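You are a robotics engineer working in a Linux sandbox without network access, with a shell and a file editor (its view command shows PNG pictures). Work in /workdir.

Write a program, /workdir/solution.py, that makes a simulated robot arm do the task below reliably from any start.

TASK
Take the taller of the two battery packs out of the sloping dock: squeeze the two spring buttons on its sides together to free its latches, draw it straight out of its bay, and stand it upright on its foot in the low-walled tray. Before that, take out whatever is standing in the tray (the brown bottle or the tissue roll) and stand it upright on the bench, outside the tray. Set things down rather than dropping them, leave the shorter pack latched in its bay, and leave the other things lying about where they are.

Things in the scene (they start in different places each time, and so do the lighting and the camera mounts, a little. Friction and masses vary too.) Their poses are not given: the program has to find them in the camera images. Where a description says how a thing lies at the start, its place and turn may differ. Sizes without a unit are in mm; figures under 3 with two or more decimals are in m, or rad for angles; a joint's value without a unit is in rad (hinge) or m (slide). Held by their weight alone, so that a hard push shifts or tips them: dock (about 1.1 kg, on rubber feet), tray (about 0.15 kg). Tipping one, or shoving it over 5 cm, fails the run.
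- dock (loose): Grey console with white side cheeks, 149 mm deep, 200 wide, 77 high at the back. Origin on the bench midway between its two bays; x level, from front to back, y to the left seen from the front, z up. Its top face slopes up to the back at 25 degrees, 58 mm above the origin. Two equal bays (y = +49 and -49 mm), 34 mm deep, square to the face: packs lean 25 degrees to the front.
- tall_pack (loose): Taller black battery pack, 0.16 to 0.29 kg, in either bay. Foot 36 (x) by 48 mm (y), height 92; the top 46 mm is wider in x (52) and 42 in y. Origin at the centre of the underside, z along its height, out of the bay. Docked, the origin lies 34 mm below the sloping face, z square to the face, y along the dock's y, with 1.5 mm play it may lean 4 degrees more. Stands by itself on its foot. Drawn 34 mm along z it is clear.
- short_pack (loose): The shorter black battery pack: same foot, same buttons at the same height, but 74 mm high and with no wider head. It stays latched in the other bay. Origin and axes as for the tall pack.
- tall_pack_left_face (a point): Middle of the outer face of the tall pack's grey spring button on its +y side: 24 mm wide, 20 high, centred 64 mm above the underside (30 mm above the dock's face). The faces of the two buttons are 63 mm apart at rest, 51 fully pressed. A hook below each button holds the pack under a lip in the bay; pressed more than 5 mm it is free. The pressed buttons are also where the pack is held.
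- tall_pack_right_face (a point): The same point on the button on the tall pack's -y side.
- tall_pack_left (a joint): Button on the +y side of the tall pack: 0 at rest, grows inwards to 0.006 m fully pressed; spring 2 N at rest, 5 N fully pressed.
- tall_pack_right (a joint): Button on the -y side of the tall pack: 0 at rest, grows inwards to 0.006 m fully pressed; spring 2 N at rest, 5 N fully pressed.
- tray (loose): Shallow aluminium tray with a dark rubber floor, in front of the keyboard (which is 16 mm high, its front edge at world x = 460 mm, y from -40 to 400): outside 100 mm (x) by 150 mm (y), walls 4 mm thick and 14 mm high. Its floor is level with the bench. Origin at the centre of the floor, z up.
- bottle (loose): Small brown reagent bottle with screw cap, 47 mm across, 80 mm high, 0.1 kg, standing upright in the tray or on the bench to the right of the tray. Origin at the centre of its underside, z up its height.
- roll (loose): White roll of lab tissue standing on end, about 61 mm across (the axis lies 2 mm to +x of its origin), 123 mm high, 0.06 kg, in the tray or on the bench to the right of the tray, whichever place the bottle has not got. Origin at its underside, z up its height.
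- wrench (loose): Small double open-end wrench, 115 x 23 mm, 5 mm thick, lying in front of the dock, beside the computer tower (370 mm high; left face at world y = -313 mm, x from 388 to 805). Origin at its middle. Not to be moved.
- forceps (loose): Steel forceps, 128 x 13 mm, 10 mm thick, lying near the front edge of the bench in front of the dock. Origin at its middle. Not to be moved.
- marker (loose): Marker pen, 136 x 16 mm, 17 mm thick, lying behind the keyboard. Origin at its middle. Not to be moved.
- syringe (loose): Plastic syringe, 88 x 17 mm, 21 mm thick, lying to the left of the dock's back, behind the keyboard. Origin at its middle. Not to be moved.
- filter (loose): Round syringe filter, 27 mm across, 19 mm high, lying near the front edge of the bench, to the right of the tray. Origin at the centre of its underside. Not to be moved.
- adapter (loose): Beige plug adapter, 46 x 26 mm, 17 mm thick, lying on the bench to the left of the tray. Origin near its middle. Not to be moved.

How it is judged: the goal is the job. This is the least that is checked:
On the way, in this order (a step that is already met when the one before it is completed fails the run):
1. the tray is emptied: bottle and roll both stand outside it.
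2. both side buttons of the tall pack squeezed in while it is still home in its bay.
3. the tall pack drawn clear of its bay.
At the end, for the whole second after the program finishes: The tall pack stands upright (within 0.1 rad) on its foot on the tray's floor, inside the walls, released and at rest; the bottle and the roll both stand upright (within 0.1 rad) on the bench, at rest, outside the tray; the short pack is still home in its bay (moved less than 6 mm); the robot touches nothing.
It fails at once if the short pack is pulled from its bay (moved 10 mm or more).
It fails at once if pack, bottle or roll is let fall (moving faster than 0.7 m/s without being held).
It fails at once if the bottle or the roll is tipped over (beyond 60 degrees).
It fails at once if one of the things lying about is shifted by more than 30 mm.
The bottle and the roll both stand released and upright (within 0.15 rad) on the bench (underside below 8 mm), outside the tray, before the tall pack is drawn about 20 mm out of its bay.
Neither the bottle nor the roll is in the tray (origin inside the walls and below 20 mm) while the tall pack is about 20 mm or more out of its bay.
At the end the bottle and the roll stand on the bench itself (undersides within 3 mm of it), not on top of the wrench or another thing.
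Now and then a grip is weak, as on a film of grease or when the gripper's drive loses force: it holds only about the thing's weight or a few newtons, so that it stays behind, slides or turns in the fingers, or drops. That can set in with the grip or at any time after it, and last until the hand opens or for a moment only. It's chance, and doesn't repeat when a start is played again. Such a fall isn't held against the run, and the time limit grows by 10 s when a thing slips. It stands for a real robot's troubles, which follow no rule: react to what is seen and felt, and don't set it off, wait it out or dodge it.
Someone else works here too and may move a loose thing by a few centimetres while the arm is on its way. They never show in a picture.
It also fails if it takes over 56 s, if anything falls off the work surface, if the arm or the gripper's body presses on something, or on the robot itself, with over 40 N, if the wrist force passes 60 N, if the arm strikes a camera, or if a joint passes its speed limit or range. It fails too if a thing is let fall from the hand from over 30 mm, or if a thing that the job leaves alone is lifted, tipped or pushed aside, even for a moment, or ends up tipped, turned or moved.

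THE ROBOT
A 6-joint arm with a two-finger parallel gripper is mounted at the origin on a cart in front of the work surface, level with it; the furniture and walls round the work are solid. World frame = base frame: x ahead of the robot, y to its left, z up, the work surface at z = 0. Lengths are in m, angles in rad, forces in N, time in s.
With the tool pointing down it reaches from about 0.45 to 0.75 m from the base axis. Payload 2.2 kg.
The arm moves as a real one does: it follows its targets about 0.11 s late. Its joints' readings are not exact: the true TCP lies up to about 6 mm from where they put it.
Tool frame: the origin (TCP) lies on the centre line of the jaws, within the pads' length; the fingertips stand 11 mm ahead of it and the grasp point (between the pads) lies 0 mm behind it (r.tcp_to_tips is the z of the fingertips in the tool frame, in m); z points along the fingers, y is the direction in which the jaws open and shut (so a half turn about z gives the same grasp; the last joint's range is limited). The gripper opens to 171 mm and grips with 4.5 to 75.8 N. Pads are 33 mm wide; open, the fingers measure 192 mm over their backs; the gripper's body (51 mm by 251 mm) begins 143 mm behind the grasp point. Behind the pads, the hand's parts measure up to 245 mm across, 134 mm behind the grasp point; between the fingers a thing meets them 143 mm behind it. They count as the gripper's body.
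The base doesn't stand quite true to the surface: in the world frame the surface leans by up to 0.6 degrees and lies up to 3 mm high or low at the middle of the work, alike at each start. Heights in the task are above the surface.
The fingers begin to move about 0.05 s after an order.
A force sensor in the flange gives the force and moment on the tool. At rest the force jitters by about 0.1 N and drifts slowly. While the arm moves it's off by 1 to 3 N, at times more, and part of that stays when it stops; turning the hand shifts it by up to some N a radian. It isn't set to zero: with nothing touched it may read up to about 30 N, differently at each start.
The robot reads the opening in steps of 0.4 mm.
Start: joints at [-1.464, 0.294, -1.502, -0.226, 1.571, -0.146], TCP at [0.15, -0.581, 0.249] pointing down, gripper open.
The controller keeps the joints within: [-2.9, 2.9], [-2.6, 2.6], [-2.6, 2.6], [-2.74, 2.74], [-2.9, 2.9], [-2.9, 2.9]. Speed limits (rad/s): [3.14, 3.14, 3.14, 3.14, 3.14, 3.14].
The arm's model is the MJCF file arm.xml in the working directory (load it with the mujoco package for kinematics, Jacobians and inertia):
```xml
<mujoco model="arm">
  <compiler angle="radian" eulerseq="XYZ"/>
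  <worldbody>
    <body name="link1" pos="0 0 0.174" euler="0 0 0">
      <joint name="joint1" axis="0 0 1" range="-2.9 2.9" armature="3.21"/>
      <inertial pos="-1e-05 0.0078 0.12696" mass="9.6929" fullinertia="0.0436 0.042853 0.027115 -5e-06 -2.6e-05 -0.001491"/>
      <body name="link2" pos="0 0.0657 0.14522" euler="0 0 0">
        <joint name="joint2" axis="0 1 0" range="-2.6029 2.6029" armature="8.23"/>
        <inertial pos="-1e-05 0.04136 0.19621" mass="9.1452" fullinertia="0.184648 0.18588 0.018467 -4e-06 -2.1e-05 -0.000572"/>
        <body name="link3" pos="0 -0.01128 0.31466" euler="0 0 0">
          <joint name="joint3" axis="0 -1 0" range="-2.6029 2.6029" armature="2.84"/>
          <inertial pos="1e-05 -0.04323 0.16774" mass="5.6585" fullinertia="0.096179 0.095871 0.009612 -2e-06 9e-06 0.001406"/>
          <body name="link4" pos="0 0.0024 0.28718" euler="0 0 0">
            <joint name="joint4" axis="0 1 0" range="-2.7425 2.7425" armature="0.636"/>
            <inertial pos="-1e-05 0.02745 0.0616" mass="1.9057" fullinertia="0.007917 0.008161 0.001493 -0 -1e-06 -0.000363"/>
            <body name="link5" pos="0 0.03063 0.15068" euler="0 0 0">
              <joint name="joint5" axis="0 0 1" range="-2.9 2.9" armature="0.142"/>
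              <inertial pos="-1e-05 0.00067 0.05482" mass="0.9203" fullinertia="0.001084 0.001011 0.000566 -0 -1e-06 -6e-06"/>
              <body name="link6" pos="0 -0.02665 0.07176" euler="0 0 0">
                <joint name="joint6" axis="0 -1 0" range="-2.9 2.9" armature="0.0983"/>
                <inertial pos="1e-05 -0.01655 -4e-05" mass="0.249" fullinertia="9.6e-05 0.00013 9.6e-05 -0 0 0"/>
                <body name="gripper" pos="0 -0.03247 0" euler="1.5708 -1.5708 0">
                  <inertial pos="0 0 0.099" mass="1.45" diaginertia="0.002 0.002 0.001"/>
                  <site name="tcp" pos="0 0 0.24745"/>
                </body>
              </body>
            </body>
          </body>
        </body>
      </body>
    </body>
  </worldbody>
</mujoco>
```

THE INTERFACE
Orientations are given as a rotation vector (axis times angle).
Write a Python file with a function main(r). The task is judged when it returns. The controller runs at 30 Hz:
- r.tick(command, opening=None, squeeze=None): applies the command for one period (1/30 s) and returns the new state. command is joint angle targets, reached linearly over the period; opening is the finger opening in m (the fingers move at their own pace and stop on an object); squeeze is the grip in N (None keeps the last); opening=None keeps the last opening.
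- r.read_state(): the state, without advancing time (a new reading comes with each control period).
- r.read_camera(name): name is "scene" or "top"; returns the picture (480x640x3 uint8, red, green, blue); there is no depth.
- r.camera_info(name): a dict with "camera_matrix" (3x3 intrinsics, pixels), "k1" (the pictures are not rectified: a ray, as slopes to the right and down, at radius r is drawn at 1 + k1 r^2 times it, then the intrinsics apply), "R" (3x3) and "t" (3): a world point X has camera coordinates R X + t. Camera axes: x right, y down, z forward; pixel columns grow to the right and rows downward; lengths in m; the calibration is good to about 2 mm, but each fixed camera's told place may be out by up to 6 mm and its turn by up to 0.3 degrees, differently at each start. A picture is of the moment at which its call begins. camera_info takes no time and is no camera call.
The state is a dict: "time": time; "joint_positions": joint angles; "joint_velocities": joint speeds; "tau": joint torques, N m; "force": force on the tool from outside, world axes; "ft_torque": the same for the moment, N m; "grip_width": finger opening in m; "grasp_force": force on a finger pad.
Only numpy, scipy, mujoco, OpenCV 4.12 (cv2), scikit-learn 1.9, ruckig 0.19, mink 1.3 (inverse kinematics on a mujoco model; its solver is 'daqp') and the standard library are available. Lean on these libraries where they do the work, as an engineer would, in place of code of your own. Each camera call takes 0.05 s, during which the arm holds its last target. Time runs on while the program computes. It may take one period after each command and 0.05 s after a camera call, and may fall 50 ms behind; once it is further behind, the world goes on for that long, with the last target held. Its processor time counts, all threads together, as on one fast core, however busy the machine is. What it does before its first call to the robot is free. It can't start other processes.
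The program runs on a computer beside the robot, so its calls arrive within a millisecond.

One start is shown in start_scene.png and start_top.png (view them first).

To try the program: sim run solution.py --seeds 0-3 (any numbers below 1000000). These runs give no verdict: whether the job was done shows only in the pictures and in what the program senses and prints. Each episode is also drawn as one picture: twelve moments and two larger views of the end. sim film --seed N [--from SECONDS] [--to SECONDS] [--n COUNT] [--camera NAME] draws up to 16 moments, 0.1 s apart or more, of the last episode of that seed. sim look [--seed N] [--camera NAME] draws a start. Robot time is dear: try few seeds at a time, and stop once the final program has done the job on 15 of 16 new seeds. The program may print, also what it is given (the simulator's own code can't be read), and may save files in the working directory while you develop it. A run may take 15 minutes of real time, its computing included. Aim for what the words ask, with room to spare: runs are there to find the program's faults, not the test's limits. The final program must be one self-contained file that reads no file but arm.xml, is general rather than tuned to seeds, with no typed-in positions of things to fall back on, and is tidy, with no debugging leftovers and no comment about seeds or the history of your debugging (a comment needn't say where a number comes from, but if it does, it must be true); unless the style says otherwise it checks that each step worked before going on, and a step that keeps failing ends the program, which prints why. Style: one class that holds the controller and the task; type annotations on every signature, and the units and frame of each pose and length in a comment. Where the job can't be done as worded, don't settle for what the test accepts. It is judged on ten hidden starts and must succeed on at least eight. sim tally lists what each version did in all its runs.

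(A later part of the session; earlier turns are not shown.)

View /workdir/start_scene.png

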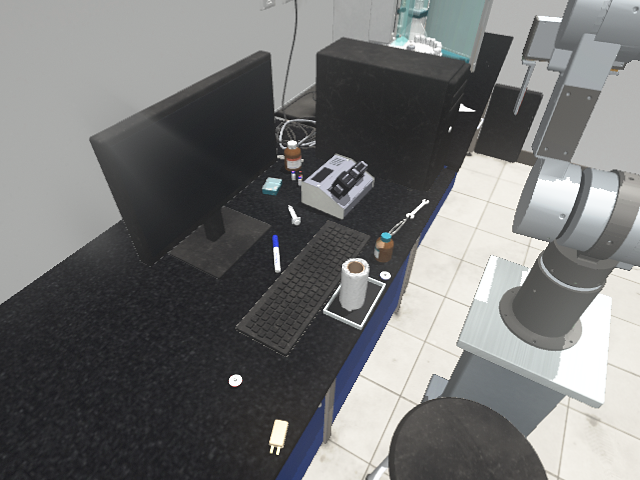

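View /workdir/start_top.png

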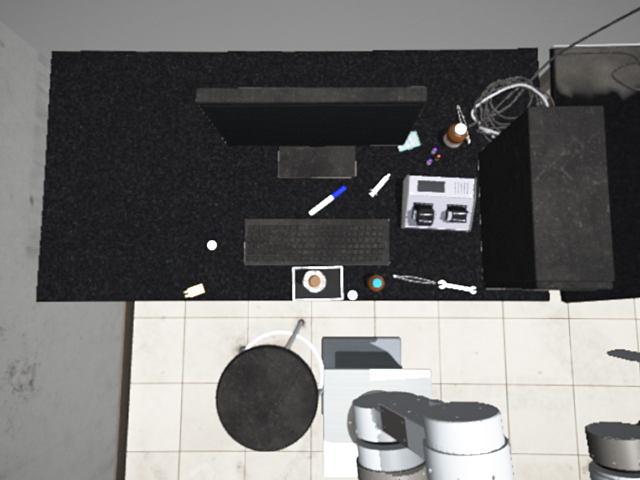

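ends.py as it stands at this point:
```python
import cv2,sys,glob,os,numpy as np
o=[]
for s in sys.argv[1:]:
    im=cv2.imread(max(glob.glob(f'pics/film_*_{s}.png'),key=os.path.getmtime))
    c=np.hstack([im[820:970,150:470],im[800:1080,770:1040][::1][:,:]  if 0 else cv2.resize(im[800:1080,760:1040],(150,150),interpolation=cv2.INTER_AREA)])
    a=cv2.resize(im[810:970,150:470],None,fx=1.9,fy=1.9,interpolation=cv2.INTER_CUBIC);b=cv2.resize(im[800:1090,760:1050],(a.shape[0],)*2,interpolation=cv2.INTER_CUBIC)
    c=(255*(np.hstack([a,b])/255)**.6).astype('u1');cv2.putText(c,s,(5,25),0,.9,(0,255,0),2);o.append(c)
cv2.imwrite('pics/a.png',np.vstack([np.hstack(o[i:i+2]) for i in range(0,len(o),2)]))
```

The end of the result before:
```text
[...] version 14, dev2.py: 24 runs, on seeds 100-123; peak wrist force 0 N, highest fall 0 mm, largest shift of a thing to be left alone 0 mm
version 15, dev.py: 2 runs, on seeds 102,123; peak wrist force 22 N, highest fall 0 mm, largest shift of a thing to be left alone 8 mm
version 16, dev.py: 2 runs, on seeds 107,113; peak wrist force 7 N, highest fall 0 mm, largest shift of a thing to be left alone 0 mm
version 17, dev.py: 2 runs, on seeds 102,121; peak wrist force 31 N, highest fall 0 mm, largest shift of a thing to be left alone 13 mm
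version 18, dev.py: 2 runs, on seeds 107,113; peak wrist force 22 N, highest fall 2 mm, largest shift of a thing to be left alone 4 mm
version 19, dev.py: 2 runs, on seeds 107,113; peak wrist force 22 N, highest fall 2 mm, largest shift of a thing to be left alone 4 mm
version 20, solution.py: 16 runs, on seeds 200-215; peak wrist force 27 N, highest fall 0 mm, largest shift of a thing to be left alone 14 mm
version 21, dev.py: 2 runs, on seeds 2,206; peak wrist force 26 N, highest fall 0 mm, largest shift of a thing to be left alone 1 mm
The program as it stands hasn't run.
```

```bash
cd /workdir && md5sum solution.py && sim run solution.py --seeds 300-303 2>&1 | tail -70
```

```text
3a9d369140a361c26ec1a66d2bec9406  solution.py
seed 300: ran (46.97 s, 0.88 s of it while the program computed)
  peaks (forces smoothed over 0.04 s; joint_speed as a share of its limit): {'wrist_N': 20.48, 'joint_speed': 0.58}; upsets: ['roll was moved 15 mm at 14.3 s']
  printed:
     12.5 s  the bottle stands on the bench
     25.0 s  swivelled the dock 4 degrees to make room; the short pack is 1 mm from where it was
     29.6 s  the tall pack is out of its bay
     38.8 s  the tall pack stands in the tray
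     45.7 s  the dock is back to within 0.6 mm and 0.2 degrees
     45.7 s  done
seed 301: ran (33.89 s, 0.82 s of it while the program computed)
  peaks (forces smoothed over 0.04 s; joint_speed as a share of its limit): {'wrist_N': 24.9, 'joint_speed': 0.56}; upsets: ['roll was moved 23 mm at 14.0 s']
  printed:
     12.4 s  the bottle stands on the bench
     22.8 s  the tall pack is out of its bay
     32.5 s  the tall pack stands in the tray
     32.5 s  done
seed 302: ran (35.44 s, 1.81 s of it while the program computed)
  peaks (forces smoothed over 0.04 s; joint_speed as a share of its limit): {'wrist_N': 8.21, 'joint_speed': 0.58}; upsets: ['roll was moved 35 mm at 3.6 s']
  printed:
      4.4 s  the roll has been moved
     13.8 s  the roll stands on the bench
     24.8 s  the tall pack is out of its bay
     34.0 s  the tall pack stands in the tray
     34.0 s  done
seed 303: ran (52.19 s, 1.88 s of it while the program computed)
  peaks (forces smoothed over 0.04 s; joint_speed as a share of its limit): {'wrist_N': 27.32, 'joint_speed': 0.67}
  printed:
     13.1 s  the bottle stands on the bench
     28.4 s  swivelled the dock 14 degrees to make room; the short pack is 0 mm from where it was
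     33.3 s  the tall pack is out of its bay
     43.0 s  the tall pack stands in the tray
     50.9 s  the dock is back to within 0.4 mm and 0.3 degrees
     50.9 s  done
seed 300 drawn, picture: /workdir/pics/film_92_300.png
seed 301 drawn, picture: /workdir/pics/film_92_301.png
seed 302 drawn, picture: /workdir/pics/film_92_302.png
seed 303 drawn, picture: /workdir/pics/film_92_303.png
4 run
```

View /workdir/pics/film_92_303.png

```bash
cd /workdir && sim run solution.py --seeds 304-307 2>&1 | tail -70; python ends.py 300 301 302 303 304 305 306 307
```

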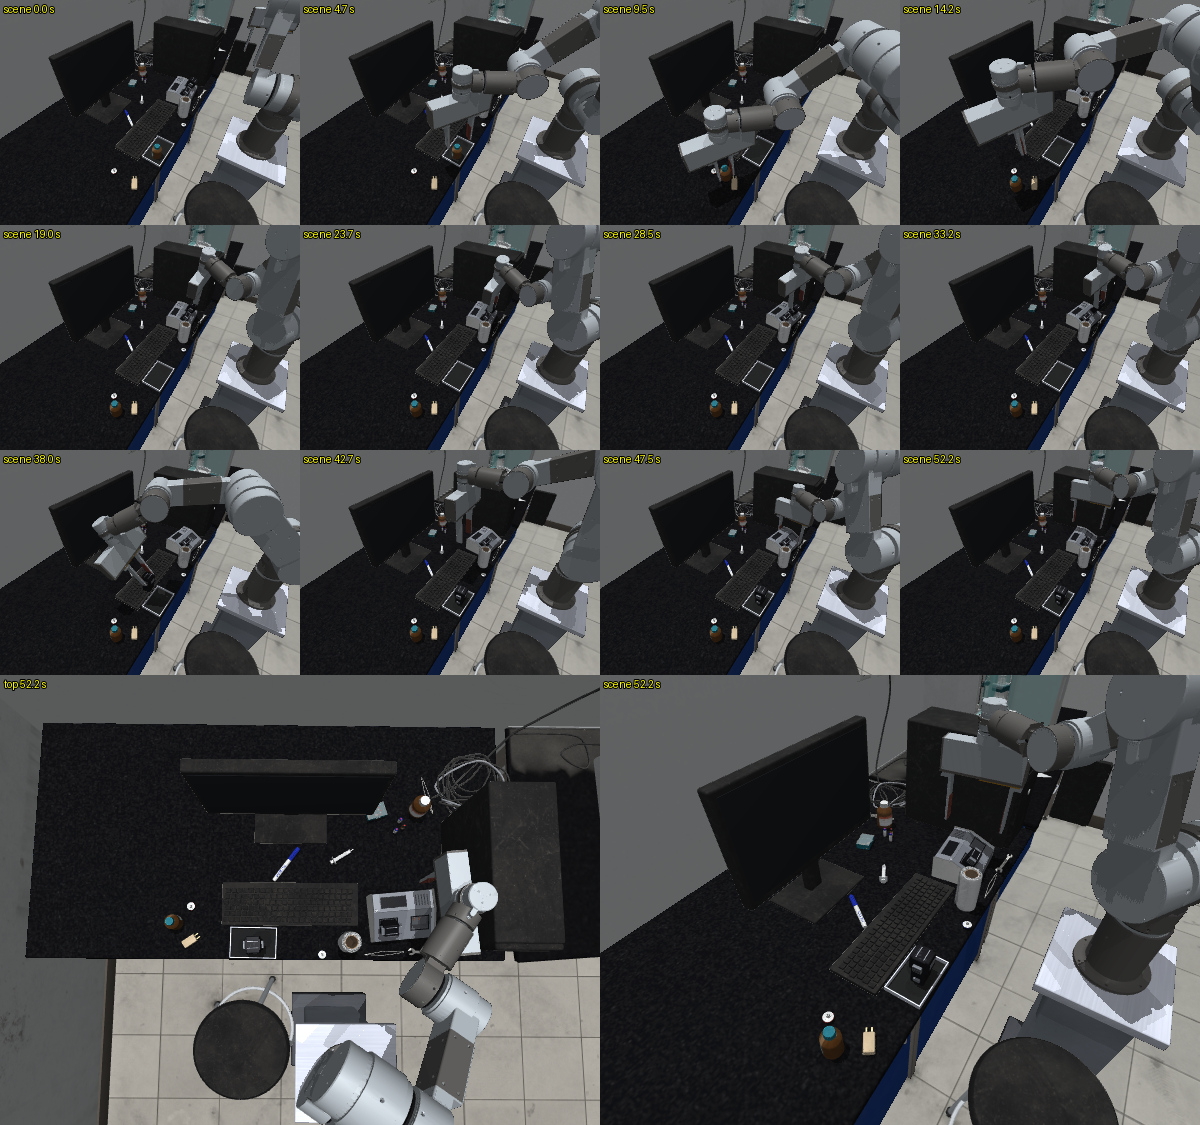

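```text
seed 304: ran (33.85 s, 1.62 s of it while the program computed)
  peaks (forces smoothed over 0.04 s; joint_speed as a share of its limit): {'wrist_N': 10.93, 'joint_speed': 0.63}
  printed:
     12.8 s  the roll stands on the bench
     23.3 s  the tall pack is out of its bay
     32.5 s  the tall pack stands in the tray
     32.5 s  done
seed 305: ran (48.57 s, 1.08 s of it while the program computed)
  peaks (forces smoothed over 0.04 s; joint_speed as a share of its limit): {'wrist_N': 19.8, 'joint_speed': 0.59}; upsets: ['roll was moved 32 mm at 3.6 s']
  printed:
      4.4 s  the roll has been moved
     13.6 s  the roll stands on the bench
     26.3 s  swivelled the dock 8 degrees to make room; the short pack is 1 mm from where it was
     30.8 s  the tall pack is out of its bay
     39.9 s  the tall pack stands in the tray
     47.3 s  the dock is back to within 0.4 mm and 0.3 degrees
     47.3 s  done
seed 306: ran (34.37 s, 0.98 s of it while the program computed)
  peaks (forces smoothed over 0.04 s; joint_speed as a share of its limit): {'wrist_N': 20.85, 'joint_speed': 0.57}; upsets: ['roll was moved 31 mm at 3.6 s']
  printed:
     13.0 s  the bottle stands on the bench
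     23.4 s  the tall pack is out of its bay
     33.0 s  the tall pack stands in the tray
     33.0 s  done
seed 307: ran (35.02 s, 1.05 s of it while the program computed)
  peaks (forces smoothed over 0.04 s; joint_speed as a share of its limit): {'wrist_N': 23.18, 'joint_speed': 0.54}
  printed:
     13.4 s  the bottle stands on the bench
     23.8 s  the tall pack is out of its bay
     33.6 s  the tall pack stands in the tray
     33.6 s  done
seed 304 drawn, picture: /workdir/pics/film_96_304.png
seed 305 drawn, picture: /workdir/pics/film_96_305.png
seed 306 drawn, picture: /workdir/pics/film_96_306.png
seed 307 drawn, picture: /workdir/pics/film_96_307.png
4 run
```

View /workdir/pics/a.png

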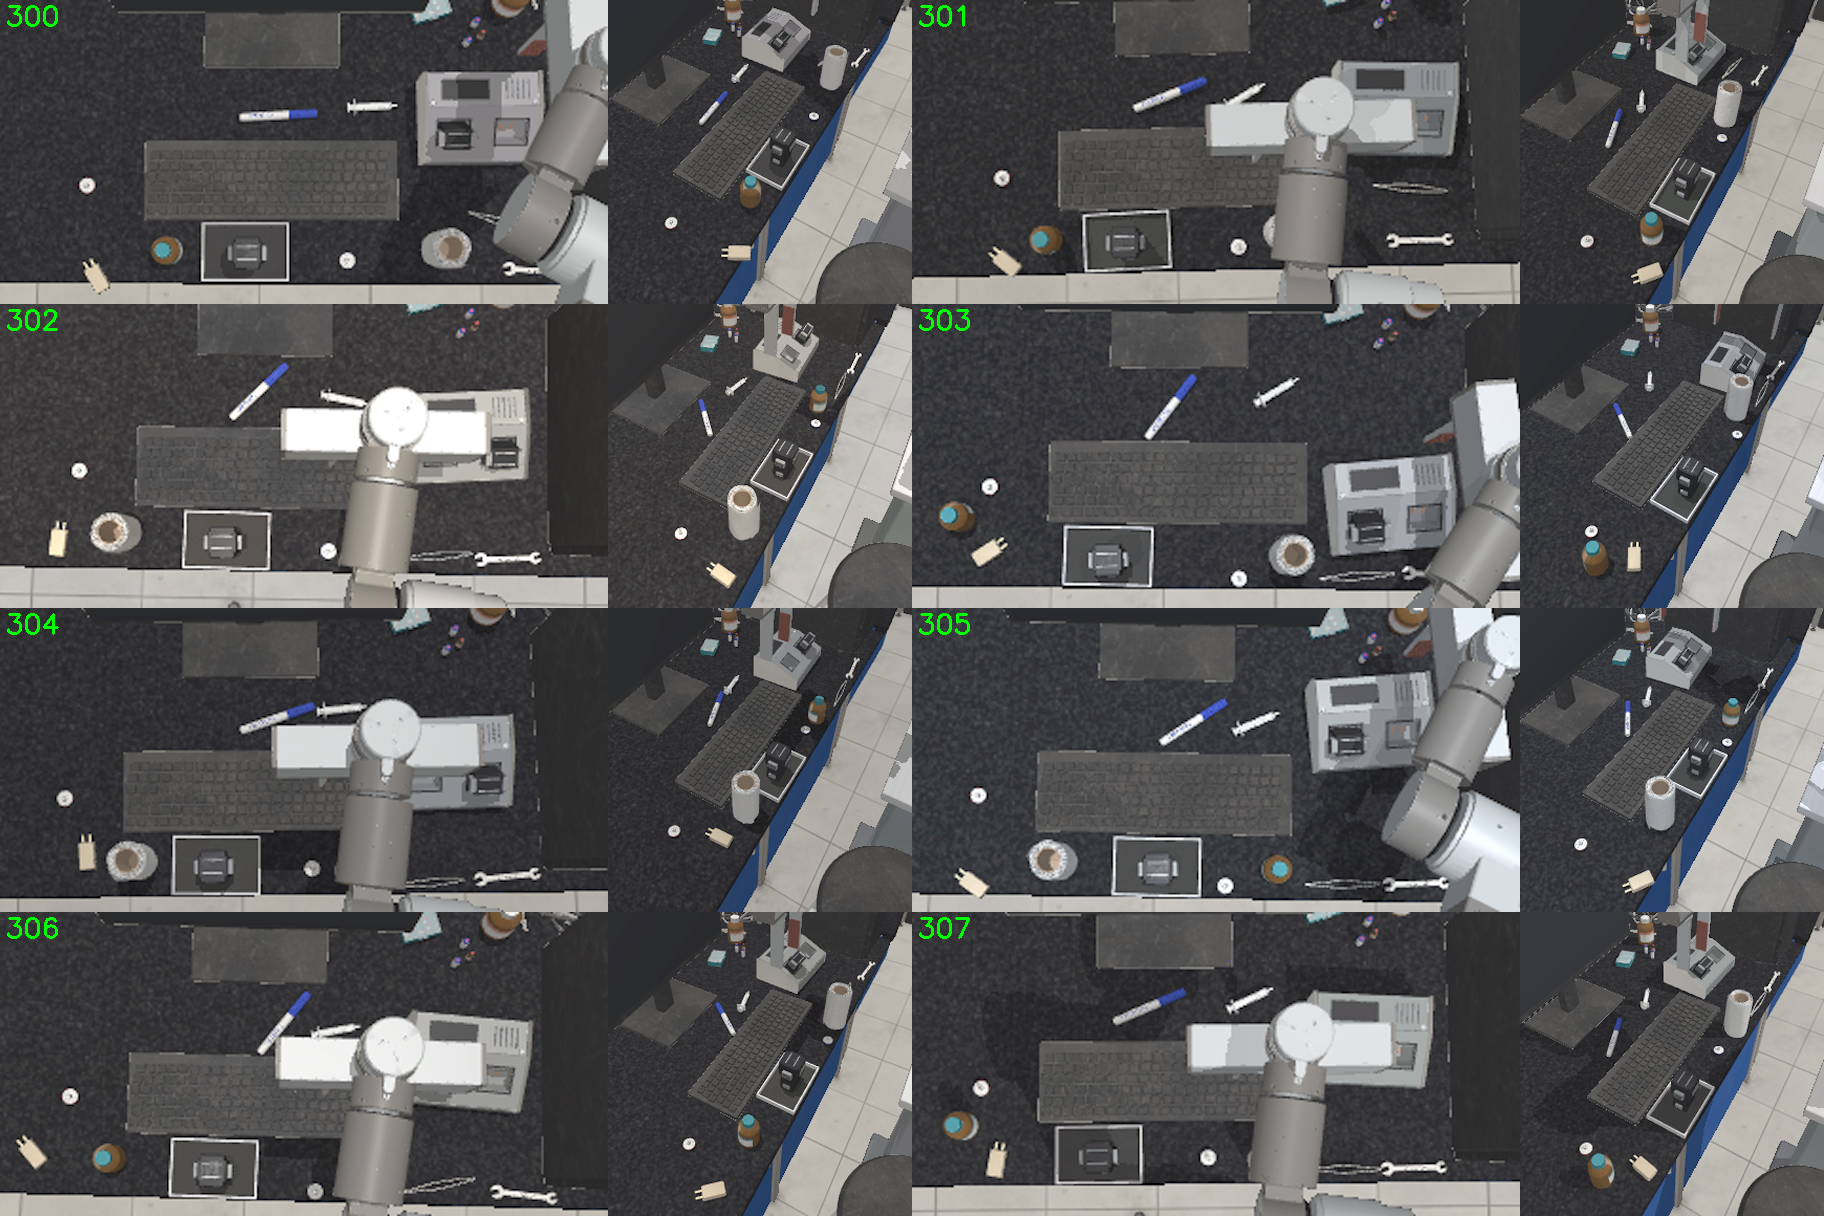

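```bash
cd /workdir && sim run solution.py --seeds 308-311 2>&1 | grep -v drawn; sim run solution.py --seeds 312-315 2>&1 | grep -v drawn; python ends.py 308 309 310 311 312 313 314 315; sim look --seed 300 --camera top; sim tally | tail -3; cat lg.py wrap.py; ls runs | head -80
```

```text
seed 308: ran (33.22 s, 1.45 s of it while the program computed)
  peaks (forces smoothed over 0.04 s; joint_speed as a share of its limit): {'wrist_N': 20.72, 'joint_speed': 0.72}; upsets: ['roll was moved 21 mm at 13.6 s']
  printed:
     11.9 s  the bottle stands on the bench
     22.5 s  the tall pack is out of its bay
     31.8 s  the tall pack stands in the tray
     31.8 s  done
seed 309: ran (33.37 s, 1.69 s of it while the program computed)
  peaks (forces smoothed over 0.04 s; joint_speed as a share of its limit): {'wrist_N': 8.5, 'joint_speed': 0.65}
  printed:
     12.4 s  the roll stands on the bench
     23.1 s  the tall pack is out of its bay
     32.0 s  the tall pack stands in the tray
     32.0 s  done
seed 310: ran (34.04 s, 1.66 s of it while the program computed)
  peaks (forces smoothed over 0.04 s; joint_speed as a share of its limit): {'wrist_N': 10.34, 'joint_speed': 0.64}
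  printed:
     12.4 s  the bottle stands on the bench
     23.4 s  the tall pack is out of its bay
     32.7 s  the tall pack stands in the tray
     32.7 s  done
seed 311: ran (32.81 s, 1.11 s of it while the program computed)
  peaks (forces smoothed over 0.04 s; joint_speed as a share of its limit): {'wrist_N': 9.91, 'joint_speed': 0.67}
  printed:
     12.2 s  the bottle stands on the bench
     22.4 s  the tall pack is out of its bay
     31.4 s  the tall pack stands in the tray
     31.4 s  done
4 run
seed 312: ran (49.35 s, 1.17 s of it while the program computed)
  peaks (forces smoothed over 0.04 s; joint_speed as a share of its limit): {'wrist_N': 30.24, 'joint_speed': 0.54}; upsets: ['roll was moved 31 mm at 3.9 s']
  printed:
      4.5 s  the roll has been moved
     13.6 s  the roll stands on the bench
     26.4 s  swivelled the dock 5 degrees to make room; the short pack is 2 mm from where it was
     31.0 s  the tall pack is out of its bay
     40.8 s  the tall pack stands in the tray
     48.0 s  the dock is back to within 0.2 mm and 0.5 degrees
     48.0 s  done
seed 313: ran (48.88 s, 1.0 s of it while the program computed)
  peaks (forces smoothed over 0.04 s; joint_speed as a share of its limit): {'wrist_N': 17.61, 'joint_speed': 0.53}; upsets: ['roll was moved 16 mm at 15.4 s']
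  printed:
     13.4 s  the bottle stands on the bench
     26.4 s  swivelled the dock 7 degrees to make room; the short pack is 0 mm from where it was
     30.9 s  the tall pack is out of its bay
     40.7 s  the tall pack stands in the tray
     47.6 s  the dock is back to within 0.2 mm and 0.0 degrees
     47.6 s  done
seed 314: ran (33.8 s, 0.92 s of it while the program computed)
  peaks (forces smoothed over 0.04 s; joint_speed as a share of its limit): {'wrist_N': 6.99, 'joint_speed': 0.68}; upsets: ['roll was moved 18 mm at 3.7 s']
  printed:
      4.4 s  the roll has been moved
     13.1 s  the roll stands on the bench
     23.0 s  the tall pack is out of its bay
     32.4 s  the tall pack stands in the tray
     32.4 s  done
seed 315: ran (33.82 s, 1.02 s of it while the program computed)
  peaks (forces smoothed over 0.04 s; joint_speed as a share of its limit): {'wrist_N': 8.47, 'joint_speed': 0.65}
  printed:
     12.5 s  the bottle stands on the bench
     22.7 s  the tall pack is out of its bay
     32.4 s  the tall pack stands in the tray
     32.4 s  done
4 run
picture: /workdir/pics/look_7.png
version 20, solution.py: 16 runs, on seeds 200-215; peak wrist force 27 N, highest fall 0 mm, largest shift of a thing to be left alone 14 mm
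version 21, dev.py: 2 runs, on seeds 2,206; peak wrist force 26 N, highest fall 0 mm, largest shift of a thing to be left alone 1 mm
version 22, solution.py as it stands: 16 runs, on seeds 300-315; peak wrist force 30 N, highest fall 0 mm, largest shift of a thing to be left alone 1 mm
import pickle,sys,numpy as np
from lib0 import fk
from scipy.spatial.transform import Rotation as Rot
np.set_printoptions(precision=1,suppress=True,linewidth=200,floatmode='fixed')
D=pickle.load(open(f'runs/{sys.argv[1]}.pk','rb'));a,b=map(float,sys.argv[2:4]);k=int(sys.argv[4]) if len(sys.argv)>4 else 1
L=[l for l in D['log'] if a<=l[0]['time']<=b];f0=L[0][0]['force'];m0=L[0][0]['ft_torque']
for s,p,o in L[::k]:
    x=fk(s['joint_positions'])[0]+o
    print('%.2f'%s['time'],x*1000,(p[:3]-x)*1000,np.degrees(p[3:]),'F',s['force']-f0,'M',(s['ft_torque']-m0)*10,'w %.1f g %.1f'%(s['grip_width']*1000,s['grasp_force']))

_main = main
class _Rec:
    def __init__(s, r): s.r=r; s.log=[]; s.pics=[]; s.tcp_to_tips=r.tcp_to_tips; s.said=[]
    def read_state(s): return s.r.read_state()
    def camera_info(s,n): return s.r.camera_info(n)
    def read_camera(s,n):
        st=s.r.read_state(); im=s.r.read_camera(n); s.pics.append((n,st,im,s.m.offset.copy())); return im
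    def tick(s,q,opening=None,squeeze=None):
        st=s.r.tick(q,opening=opening,squeeze=squeeze); s.log.append((st,s.m.pose.copy(),s.m.offset.copy())); return st
def main(r):
    import pickle,time
    rec=_Rec(r); init=PackMover.__init__
    def init2(self,robot): rec.m=self; init(self,robot)
    PackMover.__init__=init2
    try: _main(rec)
    finally:
        k="%05d"%int(abs(r.camera_info('top')["t"][1])*1e5); print('log',k)
        pickle.dump(dict(log=rec.log,pics=rec.pics,cams=rec.m.cameras,dock=rec.m.dock,tray=rec.m.tray,bay=rec.m.bay_y,info={n:r.camera_info(n) for n in CAMERAS}),open(f'runs/{k}.pk','wb'))
_gb=PackMover.grip_buttons
def _g(self):
    z=_gb(self); print('   grip',np.degrees(self.hold).round(1),round(self.state['grip_width']*1e3,1)); return z
PackMover.grip_buttons=_g
51168.pk
51777.pk
52277.pk
52387.pk
52532.pk
52696.pk
52741.pk
52754.pk
52995.pk
53169.pk
53505.pk
53746.pk
53868.pk
54311.pk
54609.pk
54610.pk
```

View /workdir/pics/a.png

View /workdir/pics/look_7.png

```bash
cd /workdir && md5sum solution.py && python - <<'E'
import pickle,glob,numpy as np,os
for f in sorted(glob.glob('runs/*.pk'),key=os.path.getmtime):
    D=pickle.load(open(f,'rb'));L=D['log']
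    t=np.array([l[0]['time'] for l in L]);F=np.array([l[0]['force'] for l in L]);n=np.linalg.norm(F-F[0],axis=1)
    i=n.argmax();print(f,'bay',D['bay'],'peak %.0f at %.1f of %.1f'%(n[i],t[i],t[-1]),(F[i]-F[0]).round(0),'w %.1f g %.0f'%(L[i][0]['grip_width']*1e3,L[i][0]['grasp_force']),'dur>15N %.2f'%((n>15).sum()/30))
E
```

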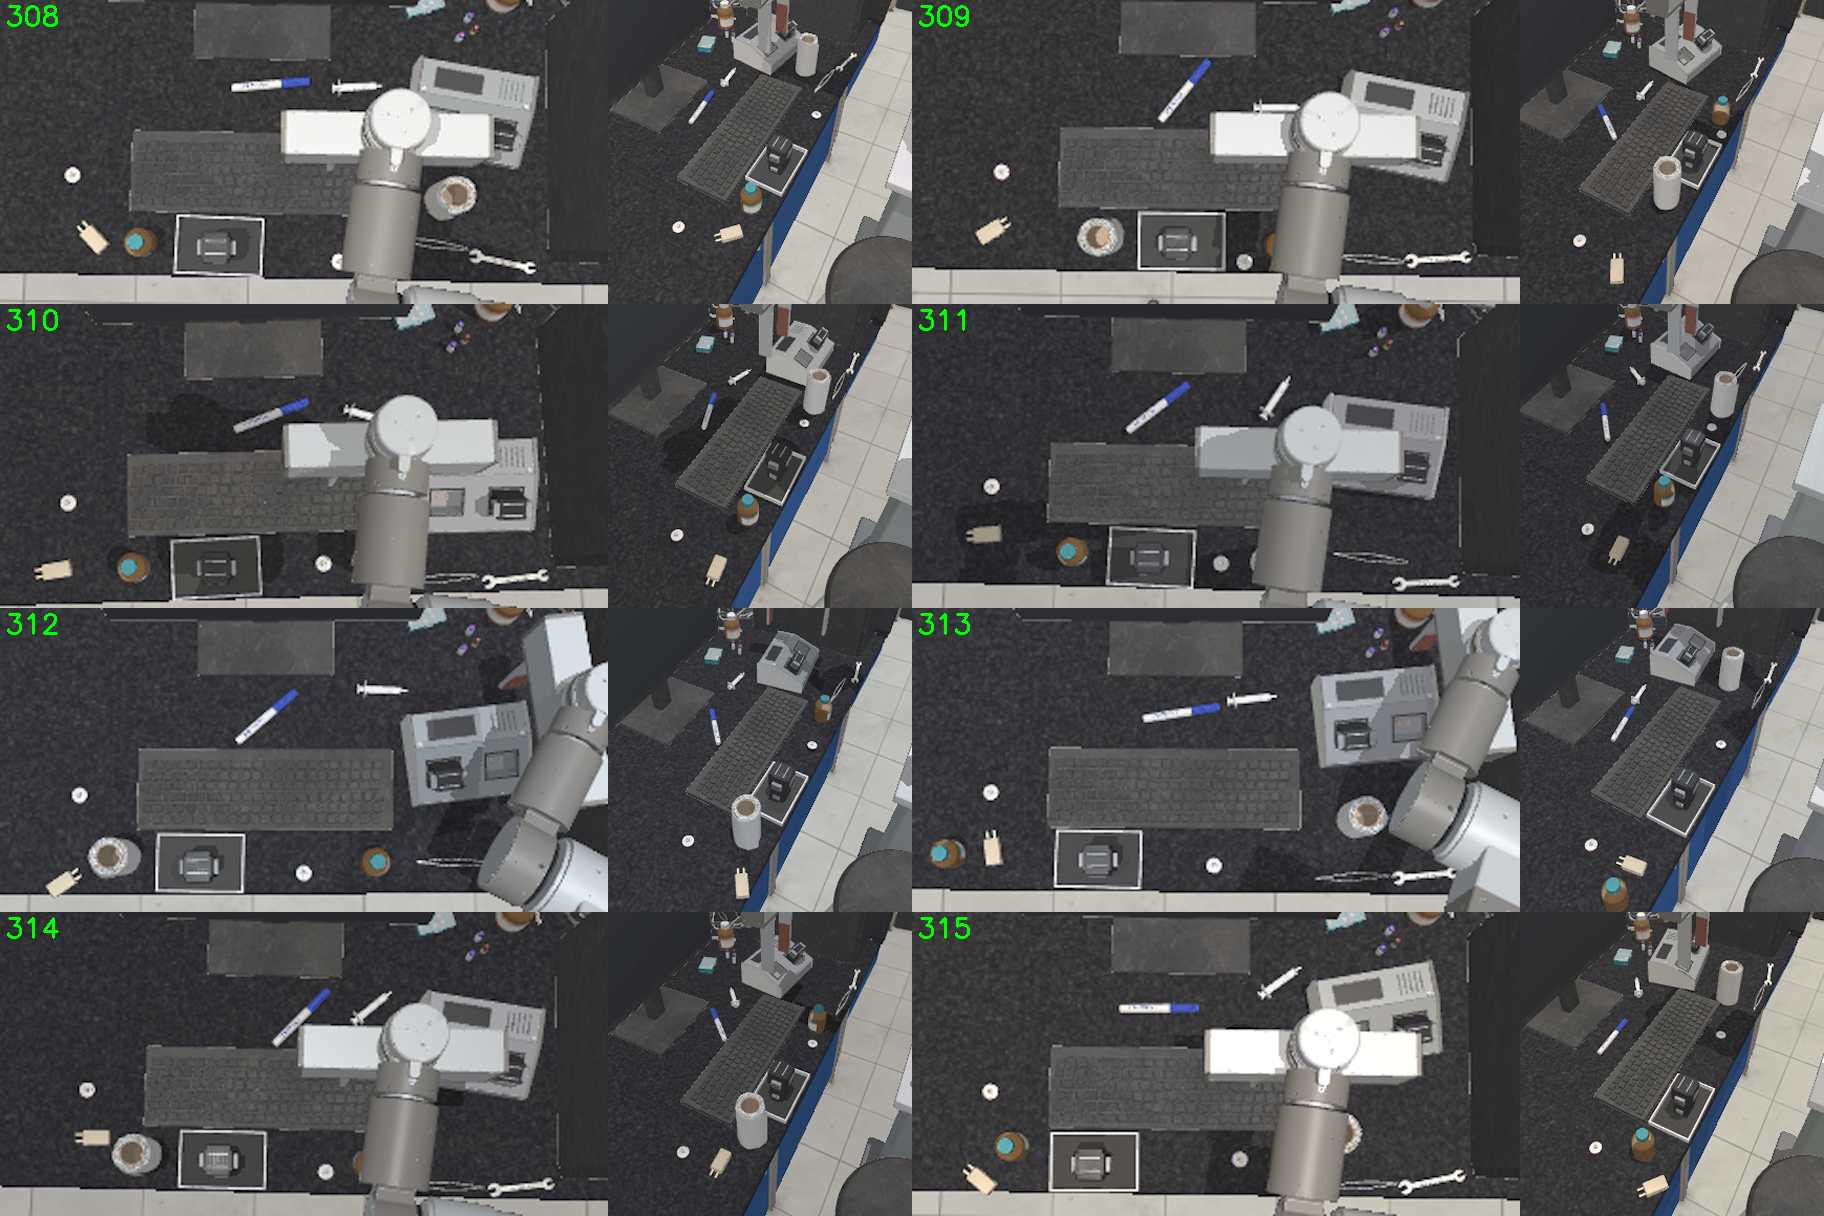

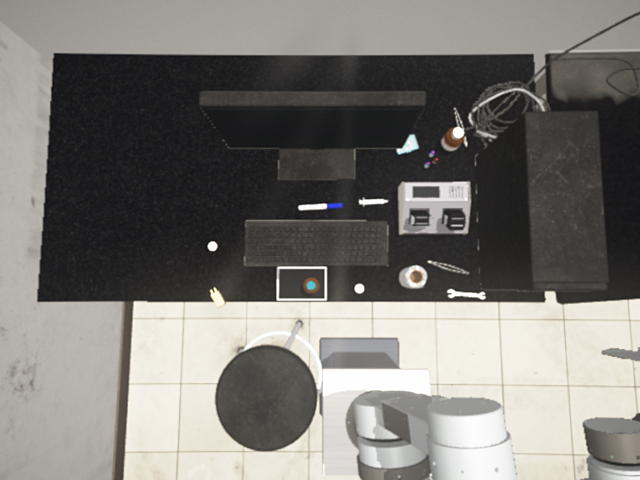

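```text
3a9d369140a361c26ec1a66d2bec9406  solution.py
runs/54610.pk bay -0.049 peak 14 at 32.9 of 37.6 [-12.  -5.  -4.] w 55.2 g 45 dur>15N 0.00
runs/52387.pk bay -0.049 peak 25 at 19.8 of 25.5 [-17.   6.  17.] w 55.2 g 45 dur>15N 1.40
runs/53746.pk bay -0.049 peak 18 at 21.4 of 31.1 [-7.  3. 17.] w 53.7 g 45 dur>15N 0.17
runs/52995.pk bay 0.049 peak 33 at 20.3 of 29.4 [-25.   2.  22.] w 49.9 g 45 dur>15N 0.27
runs/51168.pk bay 0.049 peak 27 at 21.1 of 31.2 [-20.   2.  18.] w 49.9 g 45 dur>15N 0.43
runs/52277.pk bay -0.049 peak 32 at 29.5 of 39.7 [-17.  10.  25.] w 54.1 g 45 dur>15N 0.70
runs/51777.pk bay -0.049 peak 34 at 10.7 of 40.3 [-18. -13.  26.] w 74.5 g 13 dur>15N 0.77
runs/52696.pk bay 0.049 peak 17 at 24.5 of 45.3 [-14.  -2.  10.] w 0.4 g 7 dur>15N 0.07
runs/54311.pk bay 0.049 peak 25 at 17.3 of 18.2 [-7.  3. 24.] w 0.4 g 12 dur>15N 0.30
runs/52741.pk bay -0.049 peak 22 at 34.4 of 45.4 [-15.   1.  16.] w 54.1 g 45 dur>15N 1.20
runs/52754.pk bay -0.049 peak 32 at 22.4 of 43.0 [-18.   8.  25.] w 55.9 g 45 dur>15N 0.53
runs/53505.pk bay -0.049 peak 26 at 29.9 of 40.7 [-10.   9.  22.] w 53.7 g 44 dur>15N 0.33
runs/53868.pk bay 0.049 peak 15 at 17.0 of 41.5 [-4.  7. 12.] w 0.4 g 7 dur>15N 0.00
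runs/53169.pk bay -0.049 peak 26 at 21.6 of 40.8 [-18.   6.  19.] w 54.1 g 45 dur>15N 0.67
runs/52532.pk bay -0.049 peak 26 at 29.7 of 47.9 [-14.  10.  19.] w 54.4 g 44 dur>15N 0.47
runs/54609.pk bay -0.049 peak 28 at 30.6 of 49.8 [-14.   5.  24.] w 54.1 g 44 dur>15N 0.93
```

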